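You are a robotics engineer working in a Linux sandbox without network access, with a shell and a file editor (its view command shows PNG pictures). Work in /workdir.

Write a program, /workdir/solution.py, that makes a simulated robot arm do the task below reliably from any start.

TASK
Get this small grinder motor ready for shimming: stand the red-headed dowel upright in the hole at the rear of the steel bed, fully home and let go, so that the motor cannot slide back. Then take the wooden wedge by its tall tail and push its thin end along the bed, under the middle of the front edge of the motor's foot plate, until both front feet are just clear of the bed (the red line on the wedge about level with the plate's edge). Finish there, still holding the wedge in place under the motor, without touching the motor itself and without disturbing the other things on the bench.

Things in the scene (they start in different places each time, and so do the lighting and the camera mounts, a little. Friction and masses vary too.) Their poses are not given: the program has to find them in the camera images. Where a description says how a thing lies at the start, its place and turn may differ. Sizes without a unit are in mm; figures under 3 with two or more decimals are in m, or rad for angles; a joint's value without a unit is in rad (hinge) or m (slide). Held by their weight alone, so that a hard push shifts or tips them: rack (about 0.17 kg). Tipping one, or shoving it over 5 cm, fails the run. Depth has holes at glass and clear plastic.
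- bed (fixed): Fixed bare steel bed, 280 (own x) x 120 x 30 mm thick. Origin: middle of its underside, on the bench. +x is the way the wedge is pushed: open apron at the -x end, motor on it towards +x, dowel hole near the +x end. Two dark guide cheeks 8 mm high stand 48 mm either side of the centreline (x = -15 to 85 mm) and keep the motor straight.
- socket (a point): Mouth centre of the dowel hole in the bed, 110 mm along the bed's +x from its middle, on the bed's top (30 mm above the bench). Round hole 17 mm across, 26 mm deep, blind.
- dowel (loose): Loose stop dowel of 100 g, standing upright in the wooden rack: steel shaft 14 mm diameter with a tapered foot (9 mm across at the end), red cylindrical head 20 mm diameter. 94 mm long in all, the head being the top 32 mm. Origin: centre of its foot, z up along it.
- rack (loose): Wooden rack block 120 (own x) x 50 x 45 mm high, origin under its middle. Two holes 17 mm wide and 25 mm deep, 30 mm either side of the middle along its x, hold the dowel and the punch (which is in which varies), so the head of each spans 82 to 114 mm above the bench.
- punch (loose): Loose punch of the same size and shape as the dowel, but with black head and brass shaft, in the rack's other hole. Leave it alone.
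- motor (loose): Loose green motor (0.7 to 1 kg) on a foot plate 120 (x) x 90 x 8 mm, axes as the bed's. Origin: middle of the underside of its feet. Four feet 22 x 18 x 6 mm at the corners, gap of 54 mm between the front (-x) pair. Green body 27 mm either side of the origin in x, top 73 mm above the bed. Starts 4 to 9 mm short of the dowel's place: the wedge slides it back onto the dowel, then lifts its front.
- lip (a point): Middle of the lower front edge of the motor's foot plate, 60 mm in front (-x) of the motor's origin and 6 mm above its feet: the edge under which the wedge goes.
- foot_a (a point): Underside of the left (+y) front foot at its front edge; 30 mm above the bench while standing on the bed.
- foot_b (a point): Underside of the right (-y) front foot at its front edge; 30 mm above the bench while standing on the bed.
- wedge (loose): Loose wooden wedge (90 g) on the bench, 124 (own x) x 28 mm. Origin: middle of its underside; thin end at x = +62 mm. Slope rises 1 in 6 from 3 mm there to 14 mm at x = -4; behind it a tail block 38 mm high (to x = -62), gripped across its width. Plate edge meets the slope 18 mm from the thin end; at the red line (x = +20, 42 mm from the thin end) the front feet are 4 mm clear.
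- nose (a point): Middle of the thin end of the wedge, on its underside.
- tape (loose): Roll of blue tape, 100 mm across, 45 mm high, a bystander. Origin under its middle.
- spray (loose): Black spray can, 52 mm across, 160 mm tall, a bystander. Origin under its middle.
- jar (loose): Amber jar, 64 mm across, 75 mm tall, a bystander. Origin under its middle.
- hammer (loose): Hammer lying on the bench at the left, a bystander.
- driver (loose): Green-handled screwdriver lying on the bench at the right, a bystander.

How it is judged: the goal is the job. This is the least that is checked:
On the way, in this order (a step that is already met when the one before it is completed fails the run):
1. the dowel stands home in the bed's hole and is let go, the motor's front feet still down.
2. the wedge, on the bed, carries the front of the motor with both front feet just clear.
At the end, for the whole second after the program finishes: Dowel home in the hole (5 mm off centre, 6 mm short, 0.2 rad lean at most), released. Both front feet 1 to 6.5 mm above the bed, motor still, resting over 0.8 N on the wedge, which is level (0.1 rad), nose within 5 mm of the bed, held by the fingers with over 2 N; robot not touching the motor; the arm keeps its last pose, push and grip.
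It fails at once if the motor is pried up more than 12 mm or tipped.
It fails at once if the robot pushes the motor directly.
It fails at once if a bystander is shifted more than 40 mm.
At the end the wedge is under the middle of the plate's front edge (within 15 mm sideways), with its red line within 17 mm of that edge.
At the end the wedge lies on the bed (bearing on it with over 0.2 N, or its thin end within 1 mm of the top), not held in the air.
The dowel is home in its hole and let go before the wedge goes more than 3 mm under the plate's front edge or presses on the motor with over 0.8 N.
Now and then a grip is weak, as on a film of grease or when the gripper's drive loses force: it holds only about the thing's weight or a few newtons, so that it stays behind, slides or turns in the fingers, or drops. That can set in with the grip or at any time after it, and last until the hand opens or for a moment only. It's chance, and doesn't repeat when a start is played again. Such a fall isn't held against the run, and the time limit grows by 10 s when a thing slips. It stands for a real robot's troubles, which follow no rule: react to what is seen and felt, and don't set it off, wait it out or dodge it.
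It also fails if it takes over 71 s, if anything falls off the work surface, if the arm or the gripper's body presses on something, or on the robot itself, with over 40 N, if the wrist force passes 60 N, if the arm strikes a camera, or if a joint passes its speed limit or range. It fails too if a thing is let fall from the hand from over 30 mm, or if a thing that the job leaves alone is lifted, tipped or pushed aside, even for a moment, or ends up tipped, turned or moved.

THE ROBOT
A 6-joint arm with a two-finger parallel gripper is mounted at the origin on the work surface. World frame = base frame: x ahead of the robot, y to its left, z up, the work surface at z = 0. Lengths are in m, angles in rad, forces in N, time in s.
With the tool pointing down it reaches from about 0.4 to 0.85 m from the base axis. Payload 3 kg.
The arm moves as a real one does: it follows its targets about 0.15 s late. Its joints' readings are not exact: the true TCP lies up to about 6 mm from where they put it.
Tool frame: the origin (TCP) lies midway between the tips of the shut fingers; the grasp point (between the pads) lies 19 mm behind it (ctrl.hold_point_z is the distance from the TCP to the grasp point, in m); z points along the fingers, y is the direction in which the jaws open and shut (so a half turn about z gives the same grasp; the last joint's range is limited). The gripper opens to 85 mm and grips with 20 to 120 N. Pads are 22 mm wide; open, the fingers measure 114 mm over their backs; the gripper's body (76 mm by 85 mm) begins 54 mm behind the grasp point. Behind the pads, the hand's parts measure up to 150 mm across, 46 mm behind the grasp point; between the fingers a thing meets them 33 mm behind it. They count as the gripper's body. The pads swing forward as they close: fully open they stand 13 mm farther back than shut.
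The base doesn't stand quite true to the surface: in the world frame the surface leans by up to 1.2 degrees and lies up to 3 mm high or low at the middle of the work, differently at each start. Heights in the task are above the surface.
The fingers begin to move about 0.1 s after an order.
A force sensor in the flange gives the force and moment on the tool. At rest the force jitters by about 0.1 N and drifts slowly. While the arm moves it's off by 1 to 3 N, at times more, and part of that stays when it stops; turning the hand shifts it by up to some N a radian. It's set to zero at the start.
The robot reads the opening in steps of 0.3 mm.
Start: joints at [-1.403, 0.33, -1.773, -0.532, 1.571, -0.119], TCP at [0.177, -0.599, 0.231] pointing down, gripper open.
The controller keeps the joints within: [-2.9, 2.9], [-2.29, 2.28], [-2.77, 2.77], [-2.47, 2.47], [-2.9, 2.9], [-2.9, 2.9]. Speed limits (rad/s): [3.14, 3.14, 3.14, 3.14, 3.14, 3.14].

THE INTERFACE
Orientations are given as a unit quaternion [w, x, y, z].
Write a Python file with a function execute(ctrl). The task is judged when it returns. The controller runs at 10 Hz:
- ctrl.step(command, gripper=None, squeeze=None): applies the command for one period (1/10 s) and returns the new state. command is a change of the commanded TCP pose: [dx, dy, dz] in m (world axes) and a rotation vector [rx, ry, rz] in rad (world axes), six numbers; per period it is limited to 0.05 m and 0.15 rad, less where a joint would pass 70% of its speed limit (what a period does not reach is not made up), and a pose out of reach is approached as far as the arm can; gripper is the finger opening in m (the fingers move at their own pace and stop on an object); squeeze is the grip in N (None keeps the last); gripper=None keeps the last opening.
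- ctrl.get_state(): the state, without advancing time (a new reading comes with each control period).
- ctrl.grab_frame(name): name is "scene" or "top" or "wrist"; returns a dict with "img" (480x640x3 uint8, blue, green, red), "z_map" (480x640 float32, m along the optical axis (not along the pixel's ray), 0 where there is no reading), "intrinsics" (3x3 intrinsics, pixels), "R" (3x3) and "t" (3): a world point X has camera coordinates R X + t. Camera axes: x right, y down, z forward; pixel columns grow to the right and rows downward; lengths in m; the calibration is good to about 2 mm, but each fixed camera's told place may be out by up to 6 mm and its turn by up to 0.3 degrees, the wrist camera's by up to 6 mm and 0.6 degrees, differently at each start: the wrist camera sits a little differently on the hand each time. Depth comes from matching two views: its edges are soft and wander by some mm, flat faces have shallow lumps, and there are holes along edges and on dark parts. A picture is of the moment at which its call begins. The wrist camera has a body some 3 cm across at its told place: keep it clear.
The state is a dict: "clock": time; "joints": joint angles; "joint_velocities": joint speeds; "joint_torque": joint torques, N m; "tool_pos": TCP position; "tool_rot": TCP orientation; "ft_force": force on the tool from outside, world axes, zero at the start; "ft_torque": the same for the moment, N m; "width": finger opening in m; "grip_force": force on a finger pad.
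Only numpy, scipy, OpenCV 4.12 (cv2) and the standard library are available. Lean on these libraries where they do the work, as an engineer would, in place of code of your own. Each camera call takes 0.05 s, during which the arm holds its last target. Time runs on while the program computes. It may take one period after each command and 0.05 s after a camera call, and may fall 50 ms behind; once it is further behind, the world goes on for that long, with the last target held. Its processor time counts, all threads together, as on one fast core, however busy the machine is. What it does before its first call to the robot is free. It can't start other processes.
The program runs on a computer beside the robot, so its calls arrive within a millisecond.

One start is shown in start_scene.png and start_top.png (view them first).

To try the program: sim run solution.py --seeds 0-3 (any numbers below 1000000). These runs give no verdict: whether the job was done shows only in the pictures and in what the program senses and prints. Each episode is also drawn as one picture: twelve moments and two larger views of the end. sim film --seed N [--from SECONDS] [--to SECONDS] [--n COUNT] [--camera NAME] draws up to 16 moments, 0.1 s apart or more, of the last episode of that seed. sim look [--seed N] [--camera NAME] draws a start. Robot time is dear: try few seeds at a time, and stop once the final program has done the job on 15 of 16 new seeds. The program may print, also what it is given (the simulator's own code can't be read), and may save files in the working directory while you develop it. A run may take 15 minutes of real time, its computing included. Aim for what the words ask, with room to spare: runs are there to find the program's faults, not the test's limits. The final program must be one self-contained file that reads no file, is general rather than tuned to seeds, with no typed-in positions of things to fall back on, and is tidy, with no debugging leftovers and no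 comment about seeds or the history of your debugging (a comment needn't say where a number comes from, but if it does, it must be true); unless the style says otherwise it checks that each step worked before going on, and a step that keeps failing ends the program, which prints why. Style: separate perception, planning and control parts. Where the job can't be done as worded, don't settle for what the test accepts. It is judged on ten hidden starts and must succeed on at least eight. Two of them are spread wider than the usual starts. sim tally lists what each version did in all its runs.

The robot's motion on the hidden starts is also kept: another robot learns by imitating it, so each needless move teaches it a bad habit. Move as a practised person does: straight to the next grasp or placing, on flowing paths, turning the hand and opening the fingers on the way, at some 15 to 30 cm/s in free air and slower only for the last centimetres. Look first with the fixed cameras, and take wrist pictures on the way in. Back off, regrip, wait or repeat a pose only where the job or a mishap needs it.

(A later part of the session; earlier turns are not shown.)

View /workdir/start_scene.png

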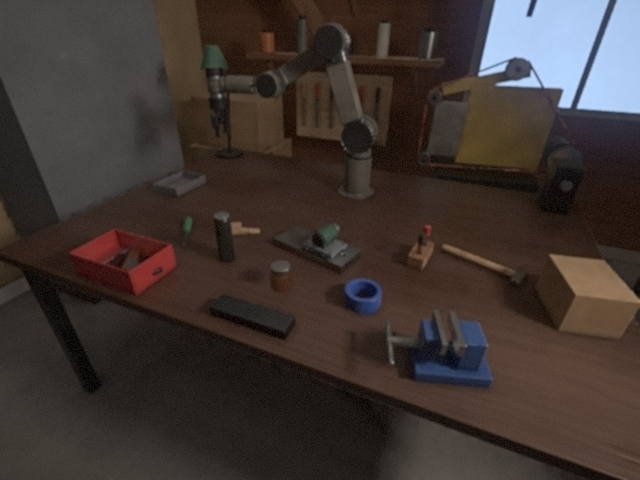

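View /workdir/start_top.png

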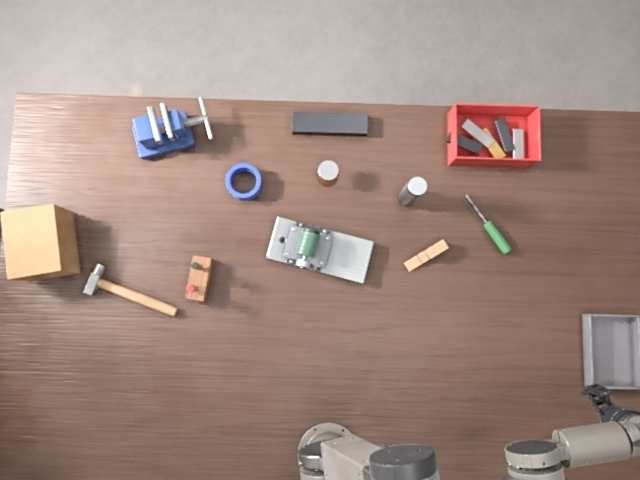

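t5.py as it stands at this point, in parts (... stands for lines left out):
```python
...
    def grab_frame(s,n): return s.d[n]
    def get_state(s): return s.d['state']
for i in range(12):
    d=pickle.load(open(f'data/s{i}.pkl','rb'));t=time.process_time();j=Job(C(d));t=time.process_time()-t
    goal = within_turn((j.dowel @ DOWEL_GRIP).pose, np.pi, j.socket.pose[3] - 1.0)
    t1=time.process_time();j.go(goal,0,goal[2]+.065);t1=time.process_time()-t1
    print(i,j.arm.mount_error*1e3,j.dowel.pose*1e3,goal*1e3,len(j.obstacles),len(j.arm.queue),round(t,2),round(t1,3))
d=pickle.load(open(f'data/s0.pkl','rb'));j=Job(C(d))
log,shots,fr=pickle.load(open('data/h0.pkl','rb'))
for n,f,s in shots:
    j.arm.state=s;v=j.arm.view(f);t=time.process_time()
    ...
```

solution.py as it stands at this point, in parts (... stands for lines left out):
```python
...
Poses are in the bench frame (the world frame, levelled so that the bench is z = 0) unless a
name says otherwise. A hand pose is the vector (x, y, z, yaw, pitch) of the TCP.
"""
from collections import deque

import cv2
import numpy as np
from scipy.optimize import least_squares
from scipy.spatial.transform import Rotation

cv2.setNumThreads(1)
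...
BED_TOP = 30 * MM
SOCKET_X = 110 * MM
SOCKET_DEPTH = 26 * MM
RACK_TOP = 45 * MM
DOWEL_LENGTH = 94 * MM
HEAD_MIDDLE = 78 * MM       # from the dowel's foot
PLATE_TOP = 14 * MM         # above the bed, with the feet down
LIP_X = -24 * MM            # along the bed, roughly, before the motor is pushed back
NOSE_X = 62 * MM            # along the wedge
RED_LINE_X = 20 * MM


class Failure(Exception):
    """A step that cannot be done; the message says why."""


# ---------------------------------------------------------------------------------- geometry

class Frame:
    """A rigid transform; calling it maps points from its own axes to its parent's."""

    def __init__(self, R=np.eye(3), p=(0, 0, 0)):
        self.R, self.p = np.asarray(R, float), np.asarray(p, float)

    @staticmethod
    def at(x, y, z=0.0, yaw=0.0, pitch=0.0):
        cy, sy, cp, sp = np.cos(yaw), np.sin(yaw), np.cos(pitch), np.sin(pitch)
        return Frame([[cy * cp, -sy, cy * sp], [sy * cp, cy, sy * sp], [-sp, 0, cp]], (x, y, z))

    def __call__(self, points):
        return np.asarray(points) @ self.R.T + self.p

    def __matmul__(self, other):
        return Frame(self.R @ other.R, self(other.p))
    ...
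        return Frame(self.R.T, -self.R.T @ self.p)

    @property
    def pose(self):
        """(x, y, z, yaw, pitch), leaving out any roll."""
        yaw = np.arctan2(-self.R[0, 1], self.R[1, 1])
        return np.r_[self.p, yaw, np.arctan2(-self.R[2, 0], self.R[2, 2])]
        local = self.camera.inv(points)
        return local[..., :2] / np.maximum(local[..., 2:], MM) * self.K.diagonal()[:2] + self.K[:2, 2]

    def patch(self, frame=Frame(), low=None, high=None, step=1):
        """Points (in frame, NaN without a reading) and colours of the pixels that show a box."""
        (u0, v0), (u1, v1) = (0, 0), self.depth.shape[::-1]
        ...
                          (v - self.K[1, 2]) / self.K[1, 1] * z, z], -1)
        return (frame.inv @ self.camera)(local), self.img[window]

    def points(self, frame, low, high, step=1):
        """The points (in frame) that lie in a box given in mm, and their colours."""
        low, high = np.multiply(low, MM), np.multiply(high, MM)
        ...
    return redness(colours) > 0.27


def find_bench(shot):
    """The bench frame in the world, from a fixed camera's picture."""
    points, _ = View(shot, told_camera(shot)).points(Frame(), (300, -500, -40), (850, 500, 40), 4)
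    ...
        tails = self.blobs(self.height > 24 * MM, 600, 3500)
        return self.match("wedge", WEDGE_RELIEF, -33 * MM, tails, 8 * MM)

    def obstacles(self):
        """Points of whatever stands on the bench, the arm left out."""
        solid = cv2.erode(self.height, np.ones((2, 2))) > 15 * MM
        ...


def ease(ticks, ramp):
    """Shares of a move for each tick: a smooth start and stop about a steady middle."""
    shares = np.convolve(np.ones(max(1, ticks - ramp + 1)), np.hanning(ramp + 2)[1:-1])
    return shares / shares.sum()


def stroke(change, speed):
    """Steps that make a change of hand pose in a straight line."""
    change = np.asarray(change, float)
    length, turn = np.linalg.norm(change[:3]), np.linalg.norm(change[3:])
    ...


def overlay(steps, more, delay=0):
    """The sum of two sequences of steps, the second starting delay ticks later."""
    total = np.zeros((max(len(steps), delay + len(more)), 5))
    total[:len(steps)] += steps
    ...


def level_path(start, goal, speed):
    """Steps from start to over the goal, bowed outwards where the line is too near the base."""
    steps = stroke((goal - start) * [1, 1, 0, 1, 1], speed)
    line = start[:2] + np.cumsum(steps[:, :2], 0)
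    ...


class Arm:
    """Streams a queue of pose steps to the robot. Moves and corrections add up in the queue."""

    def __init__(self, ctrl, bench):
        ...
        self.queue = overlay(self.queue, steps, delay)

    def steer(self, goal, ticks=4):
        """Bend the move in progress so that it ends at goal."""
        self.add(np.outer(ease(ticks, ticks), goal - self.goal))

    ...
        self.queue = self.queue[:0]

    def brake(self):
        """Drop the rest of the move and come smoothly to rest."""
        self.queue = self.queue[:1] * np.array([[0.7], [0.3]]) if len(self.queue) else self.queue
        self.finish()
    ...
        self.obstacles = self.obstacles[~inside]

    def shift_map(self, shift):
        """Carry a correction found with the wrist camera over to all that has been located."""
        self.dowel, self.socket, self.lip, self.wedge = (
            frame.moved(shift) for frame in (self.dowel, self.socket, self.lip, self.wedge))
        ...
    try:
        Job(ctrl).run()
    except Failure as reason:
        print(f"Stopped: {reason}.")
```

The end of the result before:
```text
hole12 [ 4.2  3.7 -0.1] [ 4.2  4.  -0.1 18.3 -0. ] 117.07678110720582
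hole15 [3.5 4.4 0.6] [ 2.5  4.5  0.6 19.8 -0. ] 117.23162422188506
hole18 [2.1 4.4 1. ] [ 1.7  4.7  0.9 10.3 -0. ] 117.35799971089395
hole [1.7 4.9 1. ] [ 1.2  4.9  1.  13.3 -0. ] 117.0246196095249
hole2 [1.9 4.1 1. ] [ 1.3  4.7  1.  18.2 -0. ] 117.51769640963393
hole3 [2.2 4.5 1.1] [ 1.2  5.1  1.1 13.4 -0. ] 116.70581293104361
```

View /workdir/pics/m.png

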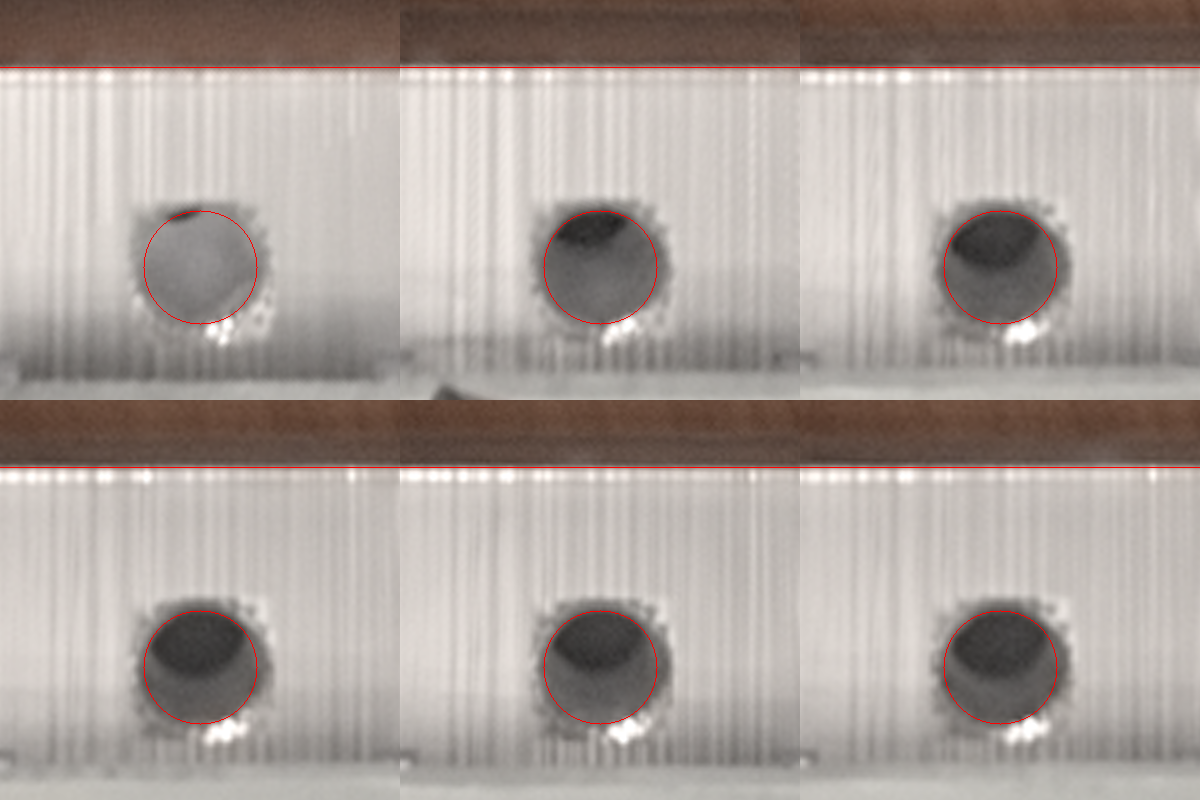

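```bash
cd /workdir; cp solution.py v1.py; python3 - <<'E'
s=open('v1.py').read()
a=s.index('    def obstacles(self):')
head=s[:a]
head=head.replace('''class Failure(Exception):
    """A step that cannot be done; the message says why."""
''','''class Failure(Exception):
    """The job cannot go on; the message says why."""


class Mishap(Exception):
    """A try went wrong and may be made again; the message says how."""
''').replace('''RACK_TOP = 45 * MM
''','''SOCKET_TO_END = 30 * MM
''').replace('''RED_LINE_X = 20 * MM
''','''RED_LINE_DEPTH = 42 * MM    # from the wedge's thin end
''').replace('from scipy.optimize','from scipy.ndimage import maximum_filter\nfrom scipy.optimize').replace('''    def __call__(self, points):''','''    @staticmethod
    def along(axis, p):
        """The frame at p that is tipped by the least turn to have its z along a unit axis."""
        hinge = np.array([-axis[1], axis[0], 0])
        turn = hinge * np.arccos(np.clip(axis[2], -1, 1)) / max(np.linalg.norm(hinge), 1e-9)
        return Frame(Rotation.from_rotvec(turn).as_matrix(), p)

    def __call__(self, points):''').replace('''    @property
    def pose(self):''','''    @property
    def lean(self):
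        return np.arccos(np.clip(self.R[2, 2], -1, 1))

    @property
    def pose(self):''')
a=head.index('    def patch(');b=head.index('    def points(')
head=head[:a]+'''    def lift(self, u, v):
        """Points, in camera axes, of whole-numbered pixels; NaN where there is no reading."""
        z = self.depth[v, u]
        z = np.where(z > 0, z, np.nan)
        return np.stack([(u - self.K[0, 2]) / self.K[0, 0] * z, (v - self.K[1, 2]) / self.K[1, 1] * z, z], -1)

    def seen_towards(self, points):
        """What the camera sees on its lines of sight to the points."""
        u, v = np.clip(self.project(points).round(), 0, np.subtract(self.depth.shape[::-1], 1)).astype(int).T
        return self.camera(self.lift(u, v))

    def patch(self, frame=Frame(), low=None, high=None, step=1):
        """Points (in frame) and colours of the pixels that show a box, or of all pixels."""
        (u0, v0), (u1, v1) = (0, 0), self.depth.shape[::-1]
        if low is not None:
            corners = self.project(frame(np.array(np.meshgrid(*zip(low, high))).reshape(3, -1).T))
            u0, v0 = np.clip(corners.min(0), 0, (u1 - 2, v1 - 2)).astype(int)
            u1, v1 = np.clip(corners.max(0), (u0 + 2, v0 + 2), (u1, v1)).astype(int)
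        window = np.s_[v0:v1:step, u0:u1:step]
        v, u = np.mgrid[window]
        return (frame.inv @ self.camera)(self.lift(u, v)), self.img[window]

'''+head[b:]
head=head.replace('''def find_bench(''','''def is_wood(colours):
    return colours[..., 2] > 1.2 * colours[..., 0]


def find_bench(''')
open('head.txt','w').write(head)
E
cat > tail.txt <<'E'
    def red_heads(self):
        """Points of each red patch that is about as large as the dowel's head."""
        return self.blobs(is_red(self.view.img) & between(self.height, 6 * MM, 0.13), 120, 1300)

    def wooden_things(self):
        """Points of each piece of wood that is about as large as the wedge."""
        level = np.median(self.height[abs(self.height) < 10 * MM])
        return self.blobs(is_wood(self.view.img) & between(self.height - level, 4 * MM, 0.11), 1500, 5500)

    def obstacles(self):
        """Points of whatever stands on the bench, the arm and the hand left out."""
        solid = (cv2.erode(self.height, np.ones((2, 2))) > 12 * MM) & (self.view.depth > 0.17)
        return self.points[solid & self.in_reach & (self.points[..., 2] < 0.19)]


def dowel_gaps(dowel, points):
    local = dowel.inv(points)
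    return outline_gap(np.c_[np.hypot(local[:, 0], local[:, 1]), local[:, 2]], DOWEL_OUTLINE) / MM


def fit_dowel(view, frame, head, points, axes):
    """The dowel, in frame, that has the red points head, fits points and lies near one of the axes."""
    if len(head) < 40:
        return None
    eye, centre = frame.inv(view.camera.p), head.mean(0)
    centre = centre + 8 * MM * (centre - eye) / np.linalg.norm(centre - eye)
    head, to_foot = thin(head, 120), Frame(p=(0, 0, -HEAD_MIDDLE))

    def misfit(axis):
        shaft = centre - np.outer(np.arange(20, 75, 6) * MM, axis)
        dowel = Frame.along(axis, centre) @ to_foot
        return sum(np.fmin(abs(dowel_gaps(dowel, seen)), 6).mean()
                   for seen in (head, frame.inv(view.seen_towards(frame(shaft)))))

    def adjusted(params):
        return Frame.along(axis, centre) @ Frame(Rotation.from_rotvec([*params[3:], 0]).as_matrix(), params[:3])

    axis, params = min(axes, key=misfit), np.zeros(5)
    points = thin(points, 4000)
    for gate in (6, 2.5):
        near = thin(points[abs(dowel_gaps(adjusted(params) @ to_foot, points)) < gate], 250)
        if len(near) < 60:
            return None
        fit = least_squares(lambda p: dowel_gaps(adjusted(p) @ to_foot, near), params, loss="cauchy",
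                            f_scale=gate / 4, x_scale=[MM, MM, MM, 0.02, 0.02], max_nfev=8)
        params = fit.x
    dowel = adjusted(params) @ to_foot
    return dowel if np.median(abs(dowel_gaps(dowel, head))) < 1.2 else None


def see_dowel(view, guess):
    """The dowel, if it rests about as guess says."""
    points, colours = view.points(guess, (-30, -30, 0), (30, 30, 120), 2)
    head = guess(points[is_red(colours) & (points[:, 2] > 45 * MM)])
    points = guess(points)
    return fit_dowel(view, Frame(), head[head[:, 2] > 5 * MM], points[points[:, 2] > 5 * MM], [guess.R[:, 2]])


def see_fallen_dowel(view):
    """The dowel, however it rests, anywhere in the picture."""
    axes = [Frame.at(0, 0, 0, yaw, lean).R[:, 2] for lean in (0.1, 0.7, 1.1, 1.5, 1.9)
            for yaw in np.arange(0, 2 * np.pi, np.pi / 12)]
    for head in HeightMap(view).red_heads():
        around = Frame(p=head.mean(0) * (1, 1, 0))
        points = around(view.points(around, (-90, -90, 5), (90, 90, 130), 2)[0])
        dowel = fit_dowel(view, Frame(), head, points, axes)
        if dowel:
            return dowel
    return None


def see_held_dowel(view, before):
    """The dowel's frame in the hand, where it lay as before says; None if it is not seen."""
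    points, colours = view.points(view.hand, (-40, -8, -100), (90, 8, 48), 2)
    head = points[is_red(colours) & (points[:, 2] > -35 * MM)]
    axes = [Frame.at(0, 0, 0, 0, before.pose[4] + turn).R[:, 2] for turn in np.arange(-0.45, 0.5, 0.15)]
    return fit_dowel(view, view.hand, head, points, axes)


def see_socket(view, guess):
    """The mouth of the hole near guess, from the bed's end and sides, since the dowel hides it."""
    points, _ = view.points(guess, (-10, -78, -12), (48, 78, 12))
    if len(points) < 2000:
        return None
    level = np.median(points[:, 2])
    x, y, _ = points[abs(points[:, 2] - level) < 2 * MM].T
    wings = [x[between(y * side, 20 * MM, 45 * MM)] for side in (-1, 1)]
    if min(map(len, wings)) < 300:
        return None
    ends = [np.percentile(wing, 99) + 0.4 * MM for wing in wings]
    strip = y[between(np.mean(ends) - x, 5 * MM, 25 * MM)]
    if len(strip) < 500 or abs(ends[0] - ends[1]) > 4 * MM:
        return None
    right, left = np.percentile(strip, (0.5, 99.5))
    if abs(left - right - 117 * MM) > 3 * MM:
        return None
    return guess @ Frame(p=(np.mean(ends) - SOCKET_TO_END, (left + right) / 2, level))


def see_wedge(view, guess):
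    """The wedge, if it stands on its underside about as guess says."""
    points, _ = view.points(guess, (-58, -10, 24), (-8, 10, 52), 2)
    if len(points) < 40:
        return None
    start = np.r_[guess.p[:2], guess.p[2] + np.median(points[:, 2]) - 38 * MM, guess.pose[3]]
    frame, misfit = HeightMap(view).refine(WEDGE_RELIEF, start)
    return frame if misfit < 5 * MM else None


def see_fallen_wedge(view):
    """The wedge, level or askew, anywhere in the picture."""
    def gaps(params, start, points):
        local = (start @ Frame(Rotation.from_rotvec(params[3:]).as_matrix(), params[:3])).inv(points)
        side = np.maximum(abs(local[:, 1]) - 14 * MM, 0)
        depth = -outline_gap(local[:, ::2], WEDGE_OUTLINE)
        return np.where(depth > 0, np.minimum(depth, abs(abs(local[:, 1]) - 14 * MM)), np.hypot(depth, side)) / MM

    best, least = None, 0.8
    for points in HeightMap(view).wooden_things():
        points = thin(points, 250)
        _, size, angle = cv2.minAreaRect(np.float32(points[:, :2] / MM))
        if not 80 < max(size) < 140:
            continue
        yaw = np.radians(angle) + (size[1] > size[0]) * np.pi / 2
        for turn in (0, np.pi):
            for pitch in (-0.35, 0, 0.35):
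                start = Frame.at(*points.mean(0), yaw + turn, pitch) @ Frame(p=(8 * MM, 0, -25 * MM))
                fit = least_squares(gaps, np.zeros(6), args=(start, points), loss="soft_l1",
                                    x_scale=[MM] * 3 + [0.02] * 3, max_nfev=20)
                if np.mean(np.minimum(fit.fun, 4)) < least:
                    least = np.mean(np.minimum(fit.fun, 4))
                    best = start @ Frame(Rotation.from_rotvec(fit.x[3:]).as_matrix(), fit.x[:3])
    return best


def see_held_wedge(view, reach=NOSE_X):
    """The wedge's frame in the hand, from its part behind x = reach; None if it is not seen."""
    points, colours = view.points(view.hand, (-45, -9, -75), (110, 9, 48), 2)
    points = thin(points[is_wood(colours)], 500)[:, ::2]
    tail = points[(abs(points[:, 0]) < 12 * MM) & (points[:, 1] > -2 * MM)]
    if len(tail) < 10:
        return None

    def frame(params):
        return Frame.at(params[0], 0, params[1], 0, params[2]) @ Frame(p=(4 * MM, 0, -38 * MM))

    def local(params, cloud):
        return frame(params).inv(np.insert(cloud, 1, 0, axis=1))[:, ::2]

    def gaps(params, cloud):
        return outline_gap(local(params, cloud), WEDGE_OUTLINE) / MM

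    slope, level = siegelslopes(tail[:, 1], tail[:, 0])
    top = points[abs(points[:, 1] - level - slope * points[:, 0]) < 2.5 * MM]
    if len(top) < 20:
        return None
    corner = np.percentile(top[:, 0], 98)
    start = [corner, level + slope * corner, -np.arctan(slope)]
    near = points[(abs(gaps(start, points)) < 6) & (local(start, points)[:, 0] < reach)]
    if len(near) < 80:
        return None
    fit = least_squares(gaps, start, args=(near,), loss="cauchy", f_scale=0.7,
                        x_scale=[MM, MM, 0.02], max_nfev=12)
    return frame(fit.x) if (abs(fit.fun) < 1.5).sum() > 80 else None


def see_plate(view, guess):
    """The point of the bed under the middle of the plate's front edge, near guess, and how far
    the two front feet are off the bed; (None, None) if the edge is not in sight."""
    points, _ = view.points(guess, (-45, -62, -10), (35, 62, 34), 2)
    x, y, z = points.T
    apron = z[between(x, -45 * MM, -12 * MM) & between(abs(y), 24 * MM, 50 * MM) & (z < 9 * MM)]
    if len(apron) < 100:
        return None, None
    level = np.median(apron)
    plate = between(z - level, 11.5 * MM, 28 * MM) & (x > -20 * MM)
    edges, lifts = [], []
    for side in (-1, 1):
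        wing = plate & between(y * side, 22 * MM, 38 * MM)
        if wing.sum() < 60:
            return None, None
        edges.append(np.percentile(x[wing], 2))
        lifts.append(np.median(z[wing & (x < edges[-1] + 6 * MM)]) - level - PLATE_TOP)
    front = y[plate & between(x - max(edges), 1 * MM, 6 * MM)]
    if len(front) < 50 or abs(edges[0] - edges[1]) > 6 * MM:
        return None, None
    right, left = np.percentile(front, (1, 99))
    if abs(left - right - 88 * MM) > 7 * MM:
        return None, None
    return guess @ Frame(p=(np.mean(edges), (left + right) / 2, level)), np.array(lifts)


# ---------------------------------------------------------------------------------- planning

FREE_SPEED = 0.29
CARRY_SPEED = 0.25
RISE_SPEED = 0.18
INSERT_SPEED = 0.04
TURN_SPEED = 1.2
NEAREST_REACH = 0.44
LAST_JOINT_LIMIT = 2.82
MARGIN = 14 * MM

DOWEL_GRIP = Frame(p=(0, 0, 57 * MM))           # the hand in an upright dowel's frame
WEDGE_GRIP = Frame(p=(-26 * MM, 0, 8 * MM))     # the hand in the wedge's frame
LYING_GRIP_ANGLE = 0.72                         # between the hand and a dowel picked up lying


def shell(*boxes):
    """Points that fill boxes (x from, x to, y from, y to, z from, z to) given in mm."""
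    def span(low, high):
        return np.linspace(low, high, int(np.ceil((high - low) / 12)) + 1)

    return np.vstack([np.array(np.meshgrid(span(*box[:2]), span(*box[2:4]), span(*box[4:]))).reshape(3, -1).T
                      for box in boxes]) * MM


FINGERS = shell((-11, 11, 22, 36, 0, 40), (-11, 11, -36, -22, 0, 40))
HAND = np.vstack([FINGERS, shell((-11, 11, -22, 22, 0, 0), (-20, 20, -60, 60, 45, 68),
                                 (-40, 40, -64, 64, 70, 94), (58, 93, -20, 35, 124, 148))])
DOWEL_SHELL = shell((-7, 7, -7, 7, 0, 60))
WEDGE_SHELL = shell((-62, 62, -14, 14, 0, 0))


class Terrain:
    """A grid of the greatest heights on the bench, for keeping clear of things."""

    CELL = 4 * MM
    CORNER = np.array([0.0, -0.9])
    SHAPE = (280, 450)

    def __init__(self, points):
        self.heights = np.zeros(self.SHAPE)
        np.maximum.at(self.heights, self.cells(points), points[:, 2])

    def cells(self, points):
        index = np.clip((points[:, :2] - self.CORNER) // self.CELL, 0, np.subtract(self.SHAPE, 1))
        return tuple(index.astype(int).T)

    def clear_heights(self, poses, body, margin):
        """For each hand pose, the TCP height at which the body's points keep the margin."""
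        grown = maximum_filter(self.heights, 2 * int(margin / self.CELL) + 1)
        placed = (Frame.at(*pose[:2], 0, *pose[3:])(body) for pose in poses)
        return np.array([(grown[self.cells(points)] - points[:, 2]).max() + margin for points in placed])


def ease(ticks, ramp):
    """Shares of a move for each tick: a smooth start and stop about a steady middle."""
    shares = np.convolve(np.ones(max(1, ticks - ramp + 1)), np.hanning(ramp + 2)[1:-1])
    return shares / shares.sum()


def stroke(change, speed):
    """Steps that make a change of hand pose in a straight line."""
    length, turn = np.linalg.norm(change[:3]), np.linalg.norm(change[3:])
    steady = max(length / speed, turn / TURN_SPEED) / DT
    ramp = 7 if length > 45 * MM or turn > 0.3 else 4
    return np.outer(ease(int(np.ceil(steady)) + ramp - 1, ramp), change)


def upward(height):
    return np.array([0, 0, height, 0, 0])


def overlay(steps, more, delay=0):
    """The sum of two sequences of steps, the second starting delay ticks later."""
    total = np.zeros((max(len(steps), delay + len(more)), 5))
    total[:len(steps)] += steps
    total[delay:delay + len(more)] += more
    return total


def last_joint(pose):
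    """The last joint's angle for a hand pose; the hand hangs 74 mm beside the arm's plane."""
    hand = Frame.at(*pose)
    x, y, _ = hand((0, 0, 0.26))
    heading = np.arctan2(y, x) - np.arcsin(74 * MM / max(np.hypot(x, y), 0.1))
    local = (Frame.at(0, 0, 0, -heading) @ hand).R
    level = heading - pose[3]
    return level + wrap(-np.arctan2(local[1, 0], local[1, 1]) - level)


def within_turn(pose, near, period=2 * np.pi):
    """The pose with the equivalent yaw nearest to near that the last joint reaches, or nearly."""
    turns = period * np.arange(-4, 5)
    angles = last_joint(pose) - turns
    excess = angles - np.clip(angles, -LAST_JOINT_LIMIT, LAST_JOINT_LIMIT)
    best = np.argmin(100 * abs(excess) + abs(pose[3] + turns - near))
    return pose + np.array([0, 0, 0, turns[best] + excess[best], 0])


def lying_dowel_grasp(dowel, near):
    """A slanted grasp of the head from which the hand can swing the dowel upright."""
    axis, head = dowel.R[:, 2], dowel((0, 0, HEAD_MIDDLE))
    pitch = min(0, LYING_GRIP_ANGLE - dowel.lean)
    hand = Frame.at(*head, np.arctan2(-axis[1], -axis[0]), pitch)
    tip = hand((0, 0, -19 * MM))
    corner = hand((-11 * MM, 0, -19 * MM))
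    if corner[2] < head[2] - 8 * MM and dowel.lean > 1.2:
        tip = tip + head - corner - (0, 0, 8 * MM)
    return within_turn(np.r_[tip, hand.pose[3], pitch], near)


def holding_at(target, held, yaw):
    """The hand pose that puts a held thing level with its origin at the point target."""
    pitch = -held.pose[4]
    return np.r_[target - Frame.at(0, 0, 0, yaw, pitch)(held.p), yaw, pitch]


def level_path(start, goal, speed):
    """Steps from start to over the goal, bowed outwards where the line is too near the base."""
    steps = stroke((goal - start) * [1, 1, 0, 1, 1], speed)
    line = start[:2] + np.cumsum(steps[:, :2], 0)
    radii = np.linalg.norm(line, axis=1)
    lack = min(NEAREST_REACH, radii[0], radii[-1]) - radii.min()
    if lack > 5 * MM:
        done = np.linalg.norm(line - start[:2], axis=1) / np.linalg.norm((goal - start)[:2])
        bow = np.diff(np.r_[0, 4 * done * (1 - done)]) * lack
        steps[:, :2] += np.outer(bow, line[radii.argmin()] / radii.min())
    return steps


def transfer(start, goal, leave, enter, terrain, body, speed):
    """One flowing move: up, across and down. The hand rises straight by at least leave, comes
    straight down by at least enter, and keeps the body's points off the terrain in between."""
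    across = level_path(start, goal, speed)
    poses = start + np.cumsum(across, 0)
    lever = np.array([1, 1, 0, 0.06, 0.06])
    away = np.linalg.norm((poses - start) * lever, axis=1) > 3 * MM
    short = np.linalg.norm((poses - goal) * lever, axis=1) > 3 * MM
    needed = np.where(away & short, terrain.clear_heights(poses, body, MARGIN), 0)
    if (away & short).any():
        first, last = np.flatnonzero(away & short)[[0, -1]]
        needed[first] = max(needed[first], start[2] + leave)
        needed[last] = max(needed[last], goal[2] + enter)
    peak = max(start[2], goal[2], needed.max() + 8 * MM)
    up, down = stroke(upward(peak - start[2]), RISE_SPEED), stroke(upward(goal[2] - peak), RISE_SPEED)

    def is_clear(steps, delay):
        z = start[2] + np.cumsum(overlay(steps, 0 * across, delay)[:, 2])
        return (z[delay:delay + len(across)] >= needed - 0.1 * MM).all()

    delay = next(d for d in range(len(up) + 1) if is_clear(up, d))
    end = delay + len(across)
    fall = next(d for d in range(max(0, end - len(down)), end + len(up) + 1)
                if is_clear(overlay(up, down, d), delay))
    return overlay(overlay(up, down, fall), across, delay)


# ----------------------------------------------------------------------------------- control

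BUMP_FORCE = 26.0
TOUCH_FORCE = 3.5
GIVE = 0.015 * MM           # how far the target yields per tick for each newton


class Arm:
    """Streams a queue of pose steps to the robot. Moves and corrections add up in the queue."""

    def __init__(self, ctrl, bench):
        self.ctrl, self.bench = ctrl, bench
        self.state = ctrl.get_state()
        self.sent = self.tool_in_world()
        self.target = self.hand.pose
        self.queue = np.zeros((0, 5))
        self.forces = deque([self.force], maxlen=8)
        self.mount_error = np.zeros(3)
        self.opening = self.squeeze = None

    def tool_in_world(self):
        turn = Rotation.from_quat(np.roll(self.state["tool_rot"], -1))
        return Frame(turn.as_matrix(), self.state["tool_pos"])

    @property
    def hand(self):
        return self.bench.inv @ self.tool_in_world() @ FLIP

    @property
    def goal(self):
        return self.target + self.queue.sum(0)

    @property
    def force(self):
        return np.asarray(self.state["ft_force"])

    @property
    def width(self):
        return self.state["width"]

    def tare(self):
        return np.mean(list(self.forces)[-3:], 0)

    def view(self, shot):
        camera = self.bench.inv @ told_camera(shot)
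        return View(shot, camera.moved(self.hand.R @ self.mount_error), self.hand)

    def look(self):
        self.state = self.ctrl.get_state()
        return self.view(self.ctrl.grab_frame("wrist"))

    def look_from(self, name):
        shot = self.ctrl.grab_frame(name)
        return View(shot, self.bench.inv @ told_camera(shot))

    def add(self, steps):
        """Start a move as the one in progress dies away."""
        self.queue = overlay(self.queue, steps, max(0, len(self.queue) - 2))

    def steer(self, goal):
        """Bend the move in progress so that it ends at goal."""
        change = goal - self.goal
        ticks = 3 if np.linalg.norm(change * (1, 1, 1, 0.06, 0.06)) < 4 * MM else 5
        self.queue = overlay(self.queue, np.outer(ease(ticks, ticks), change))

    def brake(self):
        """Drop the rest of the move and come smoothly to rest."""
        self.queue = np.outer([0.6, 0.2], self.queue[:1].sum(0))
        self.finish()

    def halt(self):
        """Drop the rest of the move and stay where the hand now is."""
        self.queue = self.queue[:0]
        self.target[:3] = self.hand.p

    def tick(self, step=0.0):
        self.target = self.target + self.queue[:1].sum(0) + step
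        self.queue = self.queue[1:]
        wanted = self.bench @ Frame.at(*self.target) @ FLIP
        shift = wanted.p - self.sent.p
        turn = Rotation.from_matrix(wanted.R @ self.sent.R.T).as_rotvec()
        shift *= 0.045 / max(np.linalg.norm(shift), 0.045)
        turn *= 0.145 / max(np.linalg.norm(turn), 0.145)
        self.sent = Frame(Rotation.from_rotvec(turn).as_matrix() @ self.sent.R, self.sent.p + shift)
        self.state = self.ctrl.step(np.r_[shift, turn], gripper=self.opening, squeeze=self.squeeze)
        jolt = self.force - np.median(self.forces, 0)
        self.forces.append(self.force)
        if np.linalg.norm(jolt) > BUMP_FORCE:
            self.halt()
            self.forces = deque([self.force], maxlen=8)
            self.tick(np.r_[2 * MM * jolt / np.linalg.norm(jolt), 0, 0])
            self.forces = deque([self.force - jolt / 2], maxlen=8)
            raise Mishap("the hand met something in its way")

    def finish(self):
        while len(self.queue):
            self.tick()

    def wait(self, ticks):
        for _ in range(ticks):
            self.tick()

    def grip(self, squeeze):
        """Close the fingers until they stop."""
        self.opening, self.squeeze = 0.0, squeeze
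        for count in range(15):
            before = self.width
            self.tick()
            if count >= 2 and abs(self.width - before) < 0.7 * MM:
                break

    def release(self, opening):
        """Open the fingers, waiting only until they are well off the thing."""
        self.opening = opening
        for _ in range(10):
            if self.width > opening - 12 * MM:
                break
            self.tick()

    def press_down(self, drop):
        """Go down by about drop until something is felt, giving way to pushes from the side."""
        zero = self.tare()
        self.add(stroke(upward(min(0, self.target[2] - self.goal[2] + MM - drop)), INSERT_SPEED))
        floor = self.goal[2] - 4 * MM
        while self.target[2] > floor:
            felt = self.force - zero
            if felt[2] > TOUCH_FORCE + np.linalg.norm(felt[:2]):
                self.halt()
                return
            aside = GIVE * (felt[:2] - np.clip(felt[:2], -3, 3))
            self.tick(np.r_[aside, min(0, -0.5 * MM - self.queue[:1, 2].sum()), 0, 0])


# --------------------------------------------------------------------------------------- job

TRIES = 4
SLIP = 4 * MM
LOOKOUT_HEIGHT = 0.17
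FEET_CLEAR = (2.2 * MM, 5.3 * MM)

Part = namedtuple("Part", "name width opening squeeze shell")
DOWEL = Part("dowel", 20 * MM, 46 * MM, 35, DOWEL_SHELL)
WEDGE = Part("wedge", 28 * MM, 54 * MM, 70, WEDGE_SHELL)


class Job:
    """What is known of the scene, and the steps of the job."""

    def __init__(self, ctrl):
        top, wrist = ctrl.grab_frame("top"), ctrl.grab_frame("wrist")
        bench = find_bench(top)
        self.arm = Arm(ctrl, bench)
        self.arm.mount_error = wrist_mount_error(self.arm.view(wrist))
        survey = HeightMap(View(top, bench.inv @ told_camera(top)))
        bed = survey.bed()
        self.socket, self.lip = bed @ Frame(p=(SOCKET_X, 0, 0)), bed @ Frame(p=(LIP_X, 0, 0))
        self.dowel, self.wedge = survey.racked_dowel(), survey.wedge()
        self.rack_hole = self.dowel
        self.obstacles = survey.obstacles()
        self.forget(self.dowel, (-22, -22, 30), (22, 22, 120))
        self.forget(self.wedge, (-72, -24, -10), (72, 24, 55))
        self.held = None        # the frame, in the hand, of what it holds

    def run(self):
        self.persist("setting the dowel", self.set_dowel)
        self.obstacles = np.vstack([self.obstacles, self.socket(DOWEL_SHELL) + (0, 0, 8 * MM)])
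        self.persist("driving the wedge", self.drive_wedge)

    def persist(self, name, step):
        for attempt in range(TRIES):
            try:
                return step(attempt > 0)
            except Mishap as mishap:
                print(f"Trouble {name}: {mishap}.")
        raise Failure(f"{name} went wrong {TRIES} times")

    # The map of the scene

    def forget(self, frame, low, high):
        self.obstacles = self.obstacles[~between(frame.inv(self.obstacles) / MM, low, high).all(1)]

    def shift_map(self, shift):
        """Carry a correction found with the wrist camera over to all that has been located."""
        self.rack_hole, self.dowel, self.socket, self.lip, self.wedge = (
            frame.moved(shift) for frame in (self.rack_hole, self.dowel, self.socket, self.lip, self.wedge))
        self.obstacles = self.obstacles + shift

    # Steps that both parts share

    def go(self, goal, leave, enter, load=None):
        body, speed = (HAND, FREE_SPEED) if load is None else (np.vstack([HAND, load]), CARRY_SPEED)
        self.arm.add(transfer(self.arm.goal, goal, leave, enter, Terrain(self.obstacles), body, speed))

    def reach(self, part, goal, leave, sight):
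        """Move to a grasp, correcting it by sight (view -> grasp or None) on the way in."""
        arm = self.arm
        arm.opening = part.opening
        if np.linalg.norm((goal - arm.goal) * (1, 1, 0, 0.06, 0.06)) < 15 * MM:
            arm.add(stroke(goal - arm.goal, 0.1))
            return arm.finish()
        self.go(goal, leave, 62 * MM)
        gates = [50 * MM, 12 * MM]
        while len(arm.queue):
            arm.tick()
            rest = arm.hand.p - arm.goal[:3]
            if not gates or np.linalg.norm(rest[:2]) > gates[0]:
                continue
            if rest[2] > 38 * MM:
                goal = sight(arm.look())
                dbg('sight', part.name, goal is not None and (goal - arm.goal) / MM, rest / MM)
                if goal is not None:
                    arm.steer(goal)
                    gates.pop(0)
            elif len(gates) == 2 and arm.queue[:, 2].sum() < 0 and not (arm.queue[:, 2] > 0.5 * MM).any():
                arm.halt()
                raise Mishap(f"the {part.name} is not where it was expected")

    def has(self, part):
        return self.arm.opening == 0 and abs(self.arm.width - part.width) < 4.5 * MM

    def take(self, part, see_held):
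        self.arm.grip(part.squeeze)
        self.held = self.has(part) and see_held(self.arm.look())
        dbg('take', self.arm.width, self.arm.state['grip_force'], self.held and self.held.pose / MM)
        if not self.held:
            self.arm.release(part.opening)
            raise Mishap(f"the fingers did not close on the {part.name}")

    def carry(self, part, goal, leave, enter, see_held, sight):
        """Carry a part to goal(), following its slips and correcting by sight on the way in."""
        arm = self.arm
        start, rested, gripped = arm.hand.p, (arm.hand @ self.held)(part.shell)[:, 2].min(), self.held
        self.go(goal(), leave, enter, self.held(part.shell))
        gates, count = [50 * MM, 12 * MM], 0
        while len(arm.queue) > 2 or len(gates) == 2:
            arm.tick()
            count += 1
            if not self.has(part):
                arm.brake()
                raise Mishap(f"the {part.name} slipped out of the fingers")
            if count > 100:
                raise Mishap(f"the {part.name}'s place is not to be seen")
            lifting = np.linalg.norm((arm.target[:3] - start)[:2]) < 5 * MM
            near = gates and np.linalg.norm((arm.hand.p - arm.goal[:3])[:2]) < gates[0]
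            if not near and count % (2 if lifting else 5):
                continue
            view = arm.look()
            self.held = see_held(view) or self.held
            slip = np.linalg.norm(self.held(part.shell) - gripped(part.shell), axis=1).max()
            dbg('carry', self.held.pose / MM, slip / MM, arm.state['grip_force'])
            if slip > SLIP and lifting and not near:
                arm.halt()
                arm.press_down((arm.hand @ self.held)(part.shell)[:, 2].min() - rested)
                arm.release(part.opening)
                raise Mishap(f"the {part.name} slid in the fingers")
            if near and sight(view):
                gates.pop(0)
            elif slip <= SLIP:
                continue
            gripped = self.held
            dbg('steer', (goal() - arm.goal) / MM, (arm.hand.p - arm.goal[:3]) / MM)
            arm.steer(goal())

    def search(self, part, see_fallen, hints):
        """Find a part that got away, first below the hand and then where a fixed camera hints."""
        arm = self.arm
        arm.opening = part.opening
        spots = [arm.goal[:2]]
        for count in range(4):
            self.go(within_turn(np.r_[spots.pop(0), LOOKOUT_HEIGHT, arm.goal[3], 0], arm.goal[3]), 0, 0)
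            arm.finish()
            found = None
            for _ in range(8):
                arm.wait(2)
                before, found = found, see_fallen(arm.look())
                dbg('search', found and (found.pose / MM, found.lean))
                if not found:
                    break
                if before and abs(found(part.shell)[:, 2:].mean() - before(part.shell)[:, 2:].mean()) < 2 * MM \
                        and np.linalg.norm(found(part.shell.mean(0)) - before(part.shell.mean(0))) < 2 * MM:
                    return found
            if found:
                return found
            if count == 0:
                spots = [blob[:, :2].mean(0) for name in ("top", "scene")
                         for blob in hints(HeightMap(arm.look_from(name)))]
                spots = sorted((spot for spot in spots if 0.36 < np.linalg.norm(spot) < 0.85),
                               key=lambda spot: np.linalg.norm(spot - arm.goal[:2]))
            if not spots:
                break
        raise Failure(f"the {part.name} got away and does not lie where it can be picked up")

    # The dowel

    def set_dowel(self, again):
        if again and not self.has(DOWEL):
            self.find_dowel()
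            if self.is_home(self.dowel):
                return
        if not self.has(DOWEL):
            self.pick_dowel(again)
        self.carry_dowel()
        self.insert_dowel()

    def is_home(self, dowel):
        foot = self.socket.inv(dowel.p)
        return np.linalg.norm(foot[:2]) < 6 * MM and foot[2] < 3 * MM - SOCKET_DEPTH and dowel.lean < 0.2

    def see_dowel_in_hand(self, view):
        return see_held_dowel(view, self.held)

    def find_dowel(self):
        self.arm.release(DOWEL.opening)
        self.arm.wait(2)
        view = self.arm.look()
        for hole in (self.socket.moved((0, 0, -SOCKET_DEPTH)), self.rack_hole):
            dowel = see_dowel(view, hole)
            if dowel and dowel.lean < 0.3 and np.linalg.norm(dowel.p - hole.p) < 12 * MM:
                self.dowel = dowel
                return
        self.dowel = self.search(DOWEL, see_fallen_dowel, HeightMap.red_heads)

    def dowel_grasp(self):
        """An upright dowel is taken with the jaws across the rack or the bed, over its hole."""
        yaw = self.socket.pose[3]
        if self.dowel.lean > 0.35:
            return lying_dowel_grasp(self.dowel, yaw)
        head = self.dowel((0, 0, HEAD_MIDDLE)) - (0, 0, HEAD_MIDDLE)
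        hole = min(self.rack_hole, self.socket, key=lambda frame: np.linalg.norm(frame.p - head))
        foot = hole.inv(head)
        if np.linalg.norm(foot[:2]) < 16 * MM:
            foot[1] = 0
        near = yaw - 1.0 if hole is self.rack_hole else yaw
        return within_turn((hole @ Frame(p=foot) @ DOWEL_GRIP).pose, near, np.pi)

    def pick_dowel(self, again):
        def sight(view):
            dowel = see_dowel(view, self.dowel)
            if dowel and again:
                self.dowel = dowel
            elif dowel:
                self.shift_map(dowel((0, 0, HEAD_MIDDLE)) - self.dowel((0, 0, HEAD_MIDDLE)))
            return dowel and self.dowel_grasp()

        self.reach(DOWEL, self.dowel_grasp(), 0, sight)
        self.held = self.arm.hand.inv @ self.dowel
        self.held = Frame.along(self.held.R[:, 2], self.held.p)
        self.take(DOWEL, self.see_dowel_in_hand)

    def carry_dowel(self):
        def over_socket(height, turn):
            yaw = self.socket.pose[3]
            return within_turn(holding_at(self.socket((0, 0, height)), self.held, yaw + turn), yaw)

        def sight(view):
            socket = see_socket(view, self.socket)
            if socket:
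                self.shift_map(socket.p - self.socket.p)
            return socket

        turns = (0, 0.25, -0.25, 0.5, -0.5)
        poses = np.array([over_socket(-SOCKET_DEPTH, turn) for turn in turns])
        lack = Terrain(self.obstacles).clear_heights(poses, HAND, 8 * MM) - poses[:, 2]
        turn = turns[np.maximum(lack, 0).argmin()]
        dbg('lack', lack / MM)
        self.carry(DOWEL, lambda: over_socket(14 * MM, turn), 38 * MM, 16 * MM, self.see_dowel_in_hand, sight)

    def insert_dowel(self):
        arm = self.arm
        arm.press_down(self.socket.inv((Frame.at(*arm.target) @ self.held).p)[2] + SOCKET_DEPTH)
        self.held = self.see_dowel_in_hand(arm.look()) or self.held
        dbg('inserted', self.socket.inv((arm.hand @ self.held).p) / MM, self.held.pose / MM)
        if self.has(DOWEL) and self.socket.inv((arm.hand @ self.held).p)[2] > -15 * MM:
            arm.add(stroke(upward(25 * MM), 0.1))
            arm.finish()
            raise Mishap("the dowel did not go into the hole")
        arm.release(DOWEL.opening)
        dowel = see_dowel(arm.look(), self.socket.moved((0, 0, -SOCKET_DEPTH)))
        dbg('released', dowel and (self.socket.inv(dowel.p) / MM, dowel.lean))
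        if not dowel or not self.is_home(dowel):
            raise Mishap("the dowel is not seen to be home")

    # The wedge

    def drive_wedge(self, again):
        if again and not self.has(WEDGE):
            self.find_wedge()
        if not self.has(WEDGE):
            self.pick_wedge()
        nose = self.nose(self.arm.hand)
        if nose[0] < -30 * MM or abs(nose[1]) > 12 * MM or abs(nose[2]) > 6 * MM:
            self.carry_wedge()
        self.push_wedge()

    def nose(self, hand):
        """Where the held wedge's thin end is, measured from under the plate's front edge."""
        return self.lip.inv((hand @ self.held)((NOSE_X, 0, 0)))

    def see_wedge_in_hand(self, view):
        nose = self.nose(view.hand)
        covered = max(nose[0] + 5 * MM, 0) if abs(nose[1]) < 45 * MM else 0
        return see_held_wedge(view, NOSE_X - covered)

    def find_wedge(self):
        arm = self.arm
        arm.release(WEDGE.opening)
        arm.wait(2)
        view = arm.look()
        between_fingers = self.held and self.see_wedge_in_hand(view)
        self.wedge = ((between_fingers and view.hand @ between_fingers) or see_wedge(view, self.wedge)
                      or self.search(WEDGE, see_fallen_wedge, HeightMap.wooden_things))

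    def pick_wedge(self):
        def grasp():
            return within_turn((self.wedge @ WEDGE_GRIP).pose, self.lip.pose[3])

        def sight(view):
            wedge = see_wedge(view, self.wedge) if self.wedge.lean < 0.08 else see_fallen_wedge(view)
            self.wedge = wedge or self.wedge
            return wedge and grasp()

        self.reach(WEDGE, grasp(), 0, sight)
        self.held = WEDGE_GRIP.inv
        self.take(WEDGE, self.see_wedge_in_hand)

    def carry_wedge(self):
        def before_lip():
            yaw = self.lip.pose[3]
            return within_turn(holding_at(self.lip((-22 * MM - NOSE_X, 0, 2 * MM)), self.held, yaw), yaw)

        def sight(view):
            lip, _ = see_plate(view, self.lip)
            self.lip = lip or self.lip
            return lip

        self.carry(WEDGE, before_lip, 15 * MM, 10 * MM, self.see_wedge_in_hand, sight)

    def push_wedge(self):
        """Slide the wedge in, bearing lightly on the bed, until its red line is at the edge."""
        arm = self.arm
        zero, gripped, landed, speed = arm.tare(), self.held, False, 0.0
        for _ in range(90):
            view = arm.look()
            held = self.see_wedge_in_hand(view)
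            lip, lifts = see_plate(view, self.lip)
            self.held, self.lip = held or self.held, lip or self.lip
            felt = arm.force - zero
            nose, aimed = self.nose(arm.hand), self.nose(Frame.at(*arm.goal))
            landed = landed or felt[2] > 2 or nose[2] < -0.3 * MM
            dbg('push', nose / MM, held and held.pose / MM, lip and lifts / MM, felt, arm.state['grip_force'])
            if not self.has(WEDGE):
                raise Mishap("the wedge slipped out of the fingers")
            if landed and (np.linalg.norm(self.held.p - gripped.p) > SLIP or self.held.lean > 0.12):
                arm.halt()
                arm.release(WEDGE.opening)
                raise Mishap("the wedge slid in the fingers")
            if np.linalg.norm(felt[:2]) > 30:
                arm.halt()
                raise Failure("the wedge jams under the motor")
            rest = RED_LINE_DEPTH - aimed[0]
            if held and lip and nose[0] > RED_LINE_DEPTH - 1.5 * MM:
                return self.check_wedge(lifts)
            if not landed:
                rest = min(rest, -3 * MM - aimed[0])
            speed = np.clip(min(0.6 * rest + 0.4 * MM, speed + 1.5 * MM), 0, 5 * MM) if lip and held else 0
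            aside = np.clip(-0.3 * aimed[1], -MM, MM) if aimed[0] < 10 * MM else 0
            if landed:
                rise = np.clip(GIVE * (felt[2] - TOUCH_FORCE), -0.2 * MM, 0.4 * MM)
            else:
                rise = -np.clip(0.5 * aimed[2], 0.25 * MM, 2 * MM)
            arm.tick(np.r_[self.lip.R @ (speed, aside, rise), 0, 0])
        raise Mishap("the wedge does not get home")

    def check_wedge(self, lifts):
        self.arm.wait(2)
        if self.arm.state["grip_force"] < 10:
            self.arm.release(WEDGE.opening)
            raise Mishap("the grip on the wedge has gone slack")
        if not between(lifts, *FEET_CLEAR).all():
            raise Failure(f"the red line is at the edge but the front feet are {lifts / MM} mm up")
        print(f"Done: the dowel is home and the front feet are {lifts.mean() / MM:.1f} mm clear.")


def execute(ctrl):
    try:
        Job(ctrl).run()
    except Failure as reason:
        print(f"Stopped: {reason}.")
E
cat head.txt tail.txt | sed 's/^from collections import deque/from collections import deque, namedtuple/; s/^from scipy.spatial.transform import Rotation/&\nfrom scipy.stats import siegelslopes/' > work.py
python3 - <<'E'
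s=open('harness.txt').read()
s=s.replace("s.shots.append((n,f,st));return f","s.shots.append((n,f,st));return f")
s=s.replace("""    n=len([f for f in os.listdir('data') if f.startswith('r')])
    print('record',n)
    pickle.dump((r.log,r.shots),open('data/r%d.pkl'%n,'wb'))""","""    n=len([f for f in os.listdir('data') if f.startswith('r')])
    print('record',n)
    pickle.dump((r.log,None),open('data/r%d.pkl'%n,'wb'))
    for k in range(0,len(r.shots),30):
        pickle.dump([(a,dict(f,z_map=(f['z_map']*2e4).clip(0,65535).astype('uint16')),st) for a,f,st in r.shots[k:k+30]],open('data/f%d_%02d.pkl'%(n,k//30),'wb'))""")
open('harness.txt','w').write(s)
E
cat > t5.py <<'E'
import work
from work import *
import pickle,time
np.set_printoptions(precision=1,suppress=True,linewidth=150)
class C:
    def __init__(s,d): s.d=d
    def grab_frame(s,n): return s.d[n]
    def get_state(s): return s.d['state']
for i in range(12):
    d=pickle.load(open(f'data/s{i}.pkl','rb'));t=time.process_time();j=Job(C(d));t=time.process_time()-t
    goal = j.dowel_grasp()
    t1=time.process_time();j.go(goal,0,.062);t1=time.process_time()-t1
    print(i,goal*1e3,len(j.obstacles),len(j.arm.queue),round(t,2),round(t1,3),last_joint(j.arm.target))
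d=pickle.load(open(f'data/s0.pkl','rb'));j=Job(C(d))
log,shots,fr=pickle.load(open('data/h0.pkl','rb'))
H=(0,0,HEAD_MIDDLE)
for n,f,s in shots:
    j.arm.state=s;v=j.arm.view(f);t=time.process_time()
    if 'rack' in n: r=[r and ((r(H)-j.dowel(H))*1e3,round(r.lean,3)) for r in (see_dowel(v,j.dowel),)]; t=time.process_time()-t;r+=[r and ((r(H)-j.dowel(H))*1e3,round(r.lean,3)) for r in (see_fallen_dowel(v),)]
    elif 'hole' in n: r=see_socket(v,j.socket);r=r and (j.socket.inv(r.p))*1e3
    elif 'lip' in n: r=see_plate(v,j.lip);r=r and (j.lip.inv(r[0].p)*1e3,r[1]*1e3)
    elif 'wedge' in n: r=[r and (r.pose-j.wedge.pose)*1e3 for r in (see_wedge(v,j.wedge),see_fallen_wedge(v))]
    else: continue
    print(n,r,round(t if t<1 else time.process_time()-t,3),round(last_joint(j.arm.hand.pose)-s['joints'][5],3))
E
python3 t5.py
```

```text
0 [ 568.2  318.3   77.  -370.9    0. ] 14911 46 0.47 0.008 -0.11836945330127557
1 [502.4 275.8  77.   10.9   0. ] 14719 44 0.24 0.01 -0.12570001880356618
2 [575.7 303.8  77.   32.7   0. ] 14640 45 0.2 0.008 -0.11097711392934873
3 [ 496.2  318.5   77.  -163.6    0. ] 14662 45 0.2 0.007 -0.12328430140308844
4 [ 573.1  303.3   77.  -327.2    0. ] 14365 45 0.29 0.018 -0.11612847427433137
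5 [439.9 327.6  77.  -76.4   0. ] 14808 45 0.32 0.016 -0.11850496766331253
6 [ 537.4  405.2   77.  -218.2    0. ] 14899 48 0.21 0.008 -0.11271215873441243
7 [ 567.3  262.5   77.  -370.9    0. ] 14782 44 0.2 0.009 -0.1214965064588176
8 [486.3 397.3  77.  305.4   0. ] 14865 48 0.21 0.009 -0.12359564431128667
9 [ 573.5  233.5   77.  -403.6    0. ] 14037 43 0.2 0.008 -0.12318097422834073
10 [392.1 266.3  77.  141.8   0. ] 14676 42 0.18 0.009 -0.11725594062493583
11 [390.8 359.5  77.  -32.7   0. ] 14652 45 0.19 0.009 -0.12449023201329923
rack42 [(array([-3.1,  4. ,  1.7]), np.float64(0.014)), (array([-3.2,  3.9,  1.7]), np.float64(0.038))] 0.057 0.01
rack45 [(array([-3.4,  3.5,  1.3]), np.float64(0.027)), (array([-3.4,  3.5,  1.2]), np.float64(0.056))] 0.048 0.008
rack48 [(array([-3. ,  3.8,  1.1]), np.float64(0.014)), (array([-6.5,  3.8,  2.9]), np.float64(0.695))] 0.054 0.007
rack [(array([-3.4,  3.6,  1.1]), np.float64(0.024)), (array([-3.3,  3.8,  1.1]), np.float64(0.048))] 0.094 0.008
rack2 [(array([-3.2,  3. ,  0.8]), np.float64(0.013)), (array([-3.2,  2.8,  0.8]), np.float64(0.019))] 0.087 0.006
hole12 [ 4.2  4.  -0.1] 0.014 0.007
hole15 [2.5 4.5 0.6] 0.013 0.007
hole18 [1.7 4.7 0.9] 0.01 0.007
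hole [1.2 4.9 1. ] 0.009 0.007
hole2 [1.3 4.7 1. ] 0.011 0.007
hole3 [1.2 5.1 1.1] 0.009 0.007
lip (array([3.1, 4.8, 1.2]), array([-0.,  0.])) 0.005 0.007
lip2 (array([3.4, 4.2, 0.9]), array([-0.1, -0. ])) 0.01 0.005
lip3 (array([3.3, 4.7, 1.2]), array([-0.2,  0.1])) 0.005 0.007
wedge12 [None, None] 0.143 0.007
wedge15 [array([ 0. ,  1.5,  1.3, 42.3,  0. ]), array([-0.7, -1.6,  1.2, 19.2,  7.2])] 0.48 0.007
wedge18 [array([ 0. , -0.5,  1.1, 31.7,  0. ]), array([-0.3, -1.8,  0.9, 19.1,  3. ])] 0.276 0.007
wedge [array([-0.5, -0.5,  1.1, 42.3,  0. ]), array([-1.1, -1.9,  1. , 92.3,  6.4])] 0.273 0.007
wedge2 [array([-0.5, -0.5,  0.5, 42.3,  0. ]), array([-0.3, -1.5,  0.4, 65.3,  2.4])] 0.291 0.006
```

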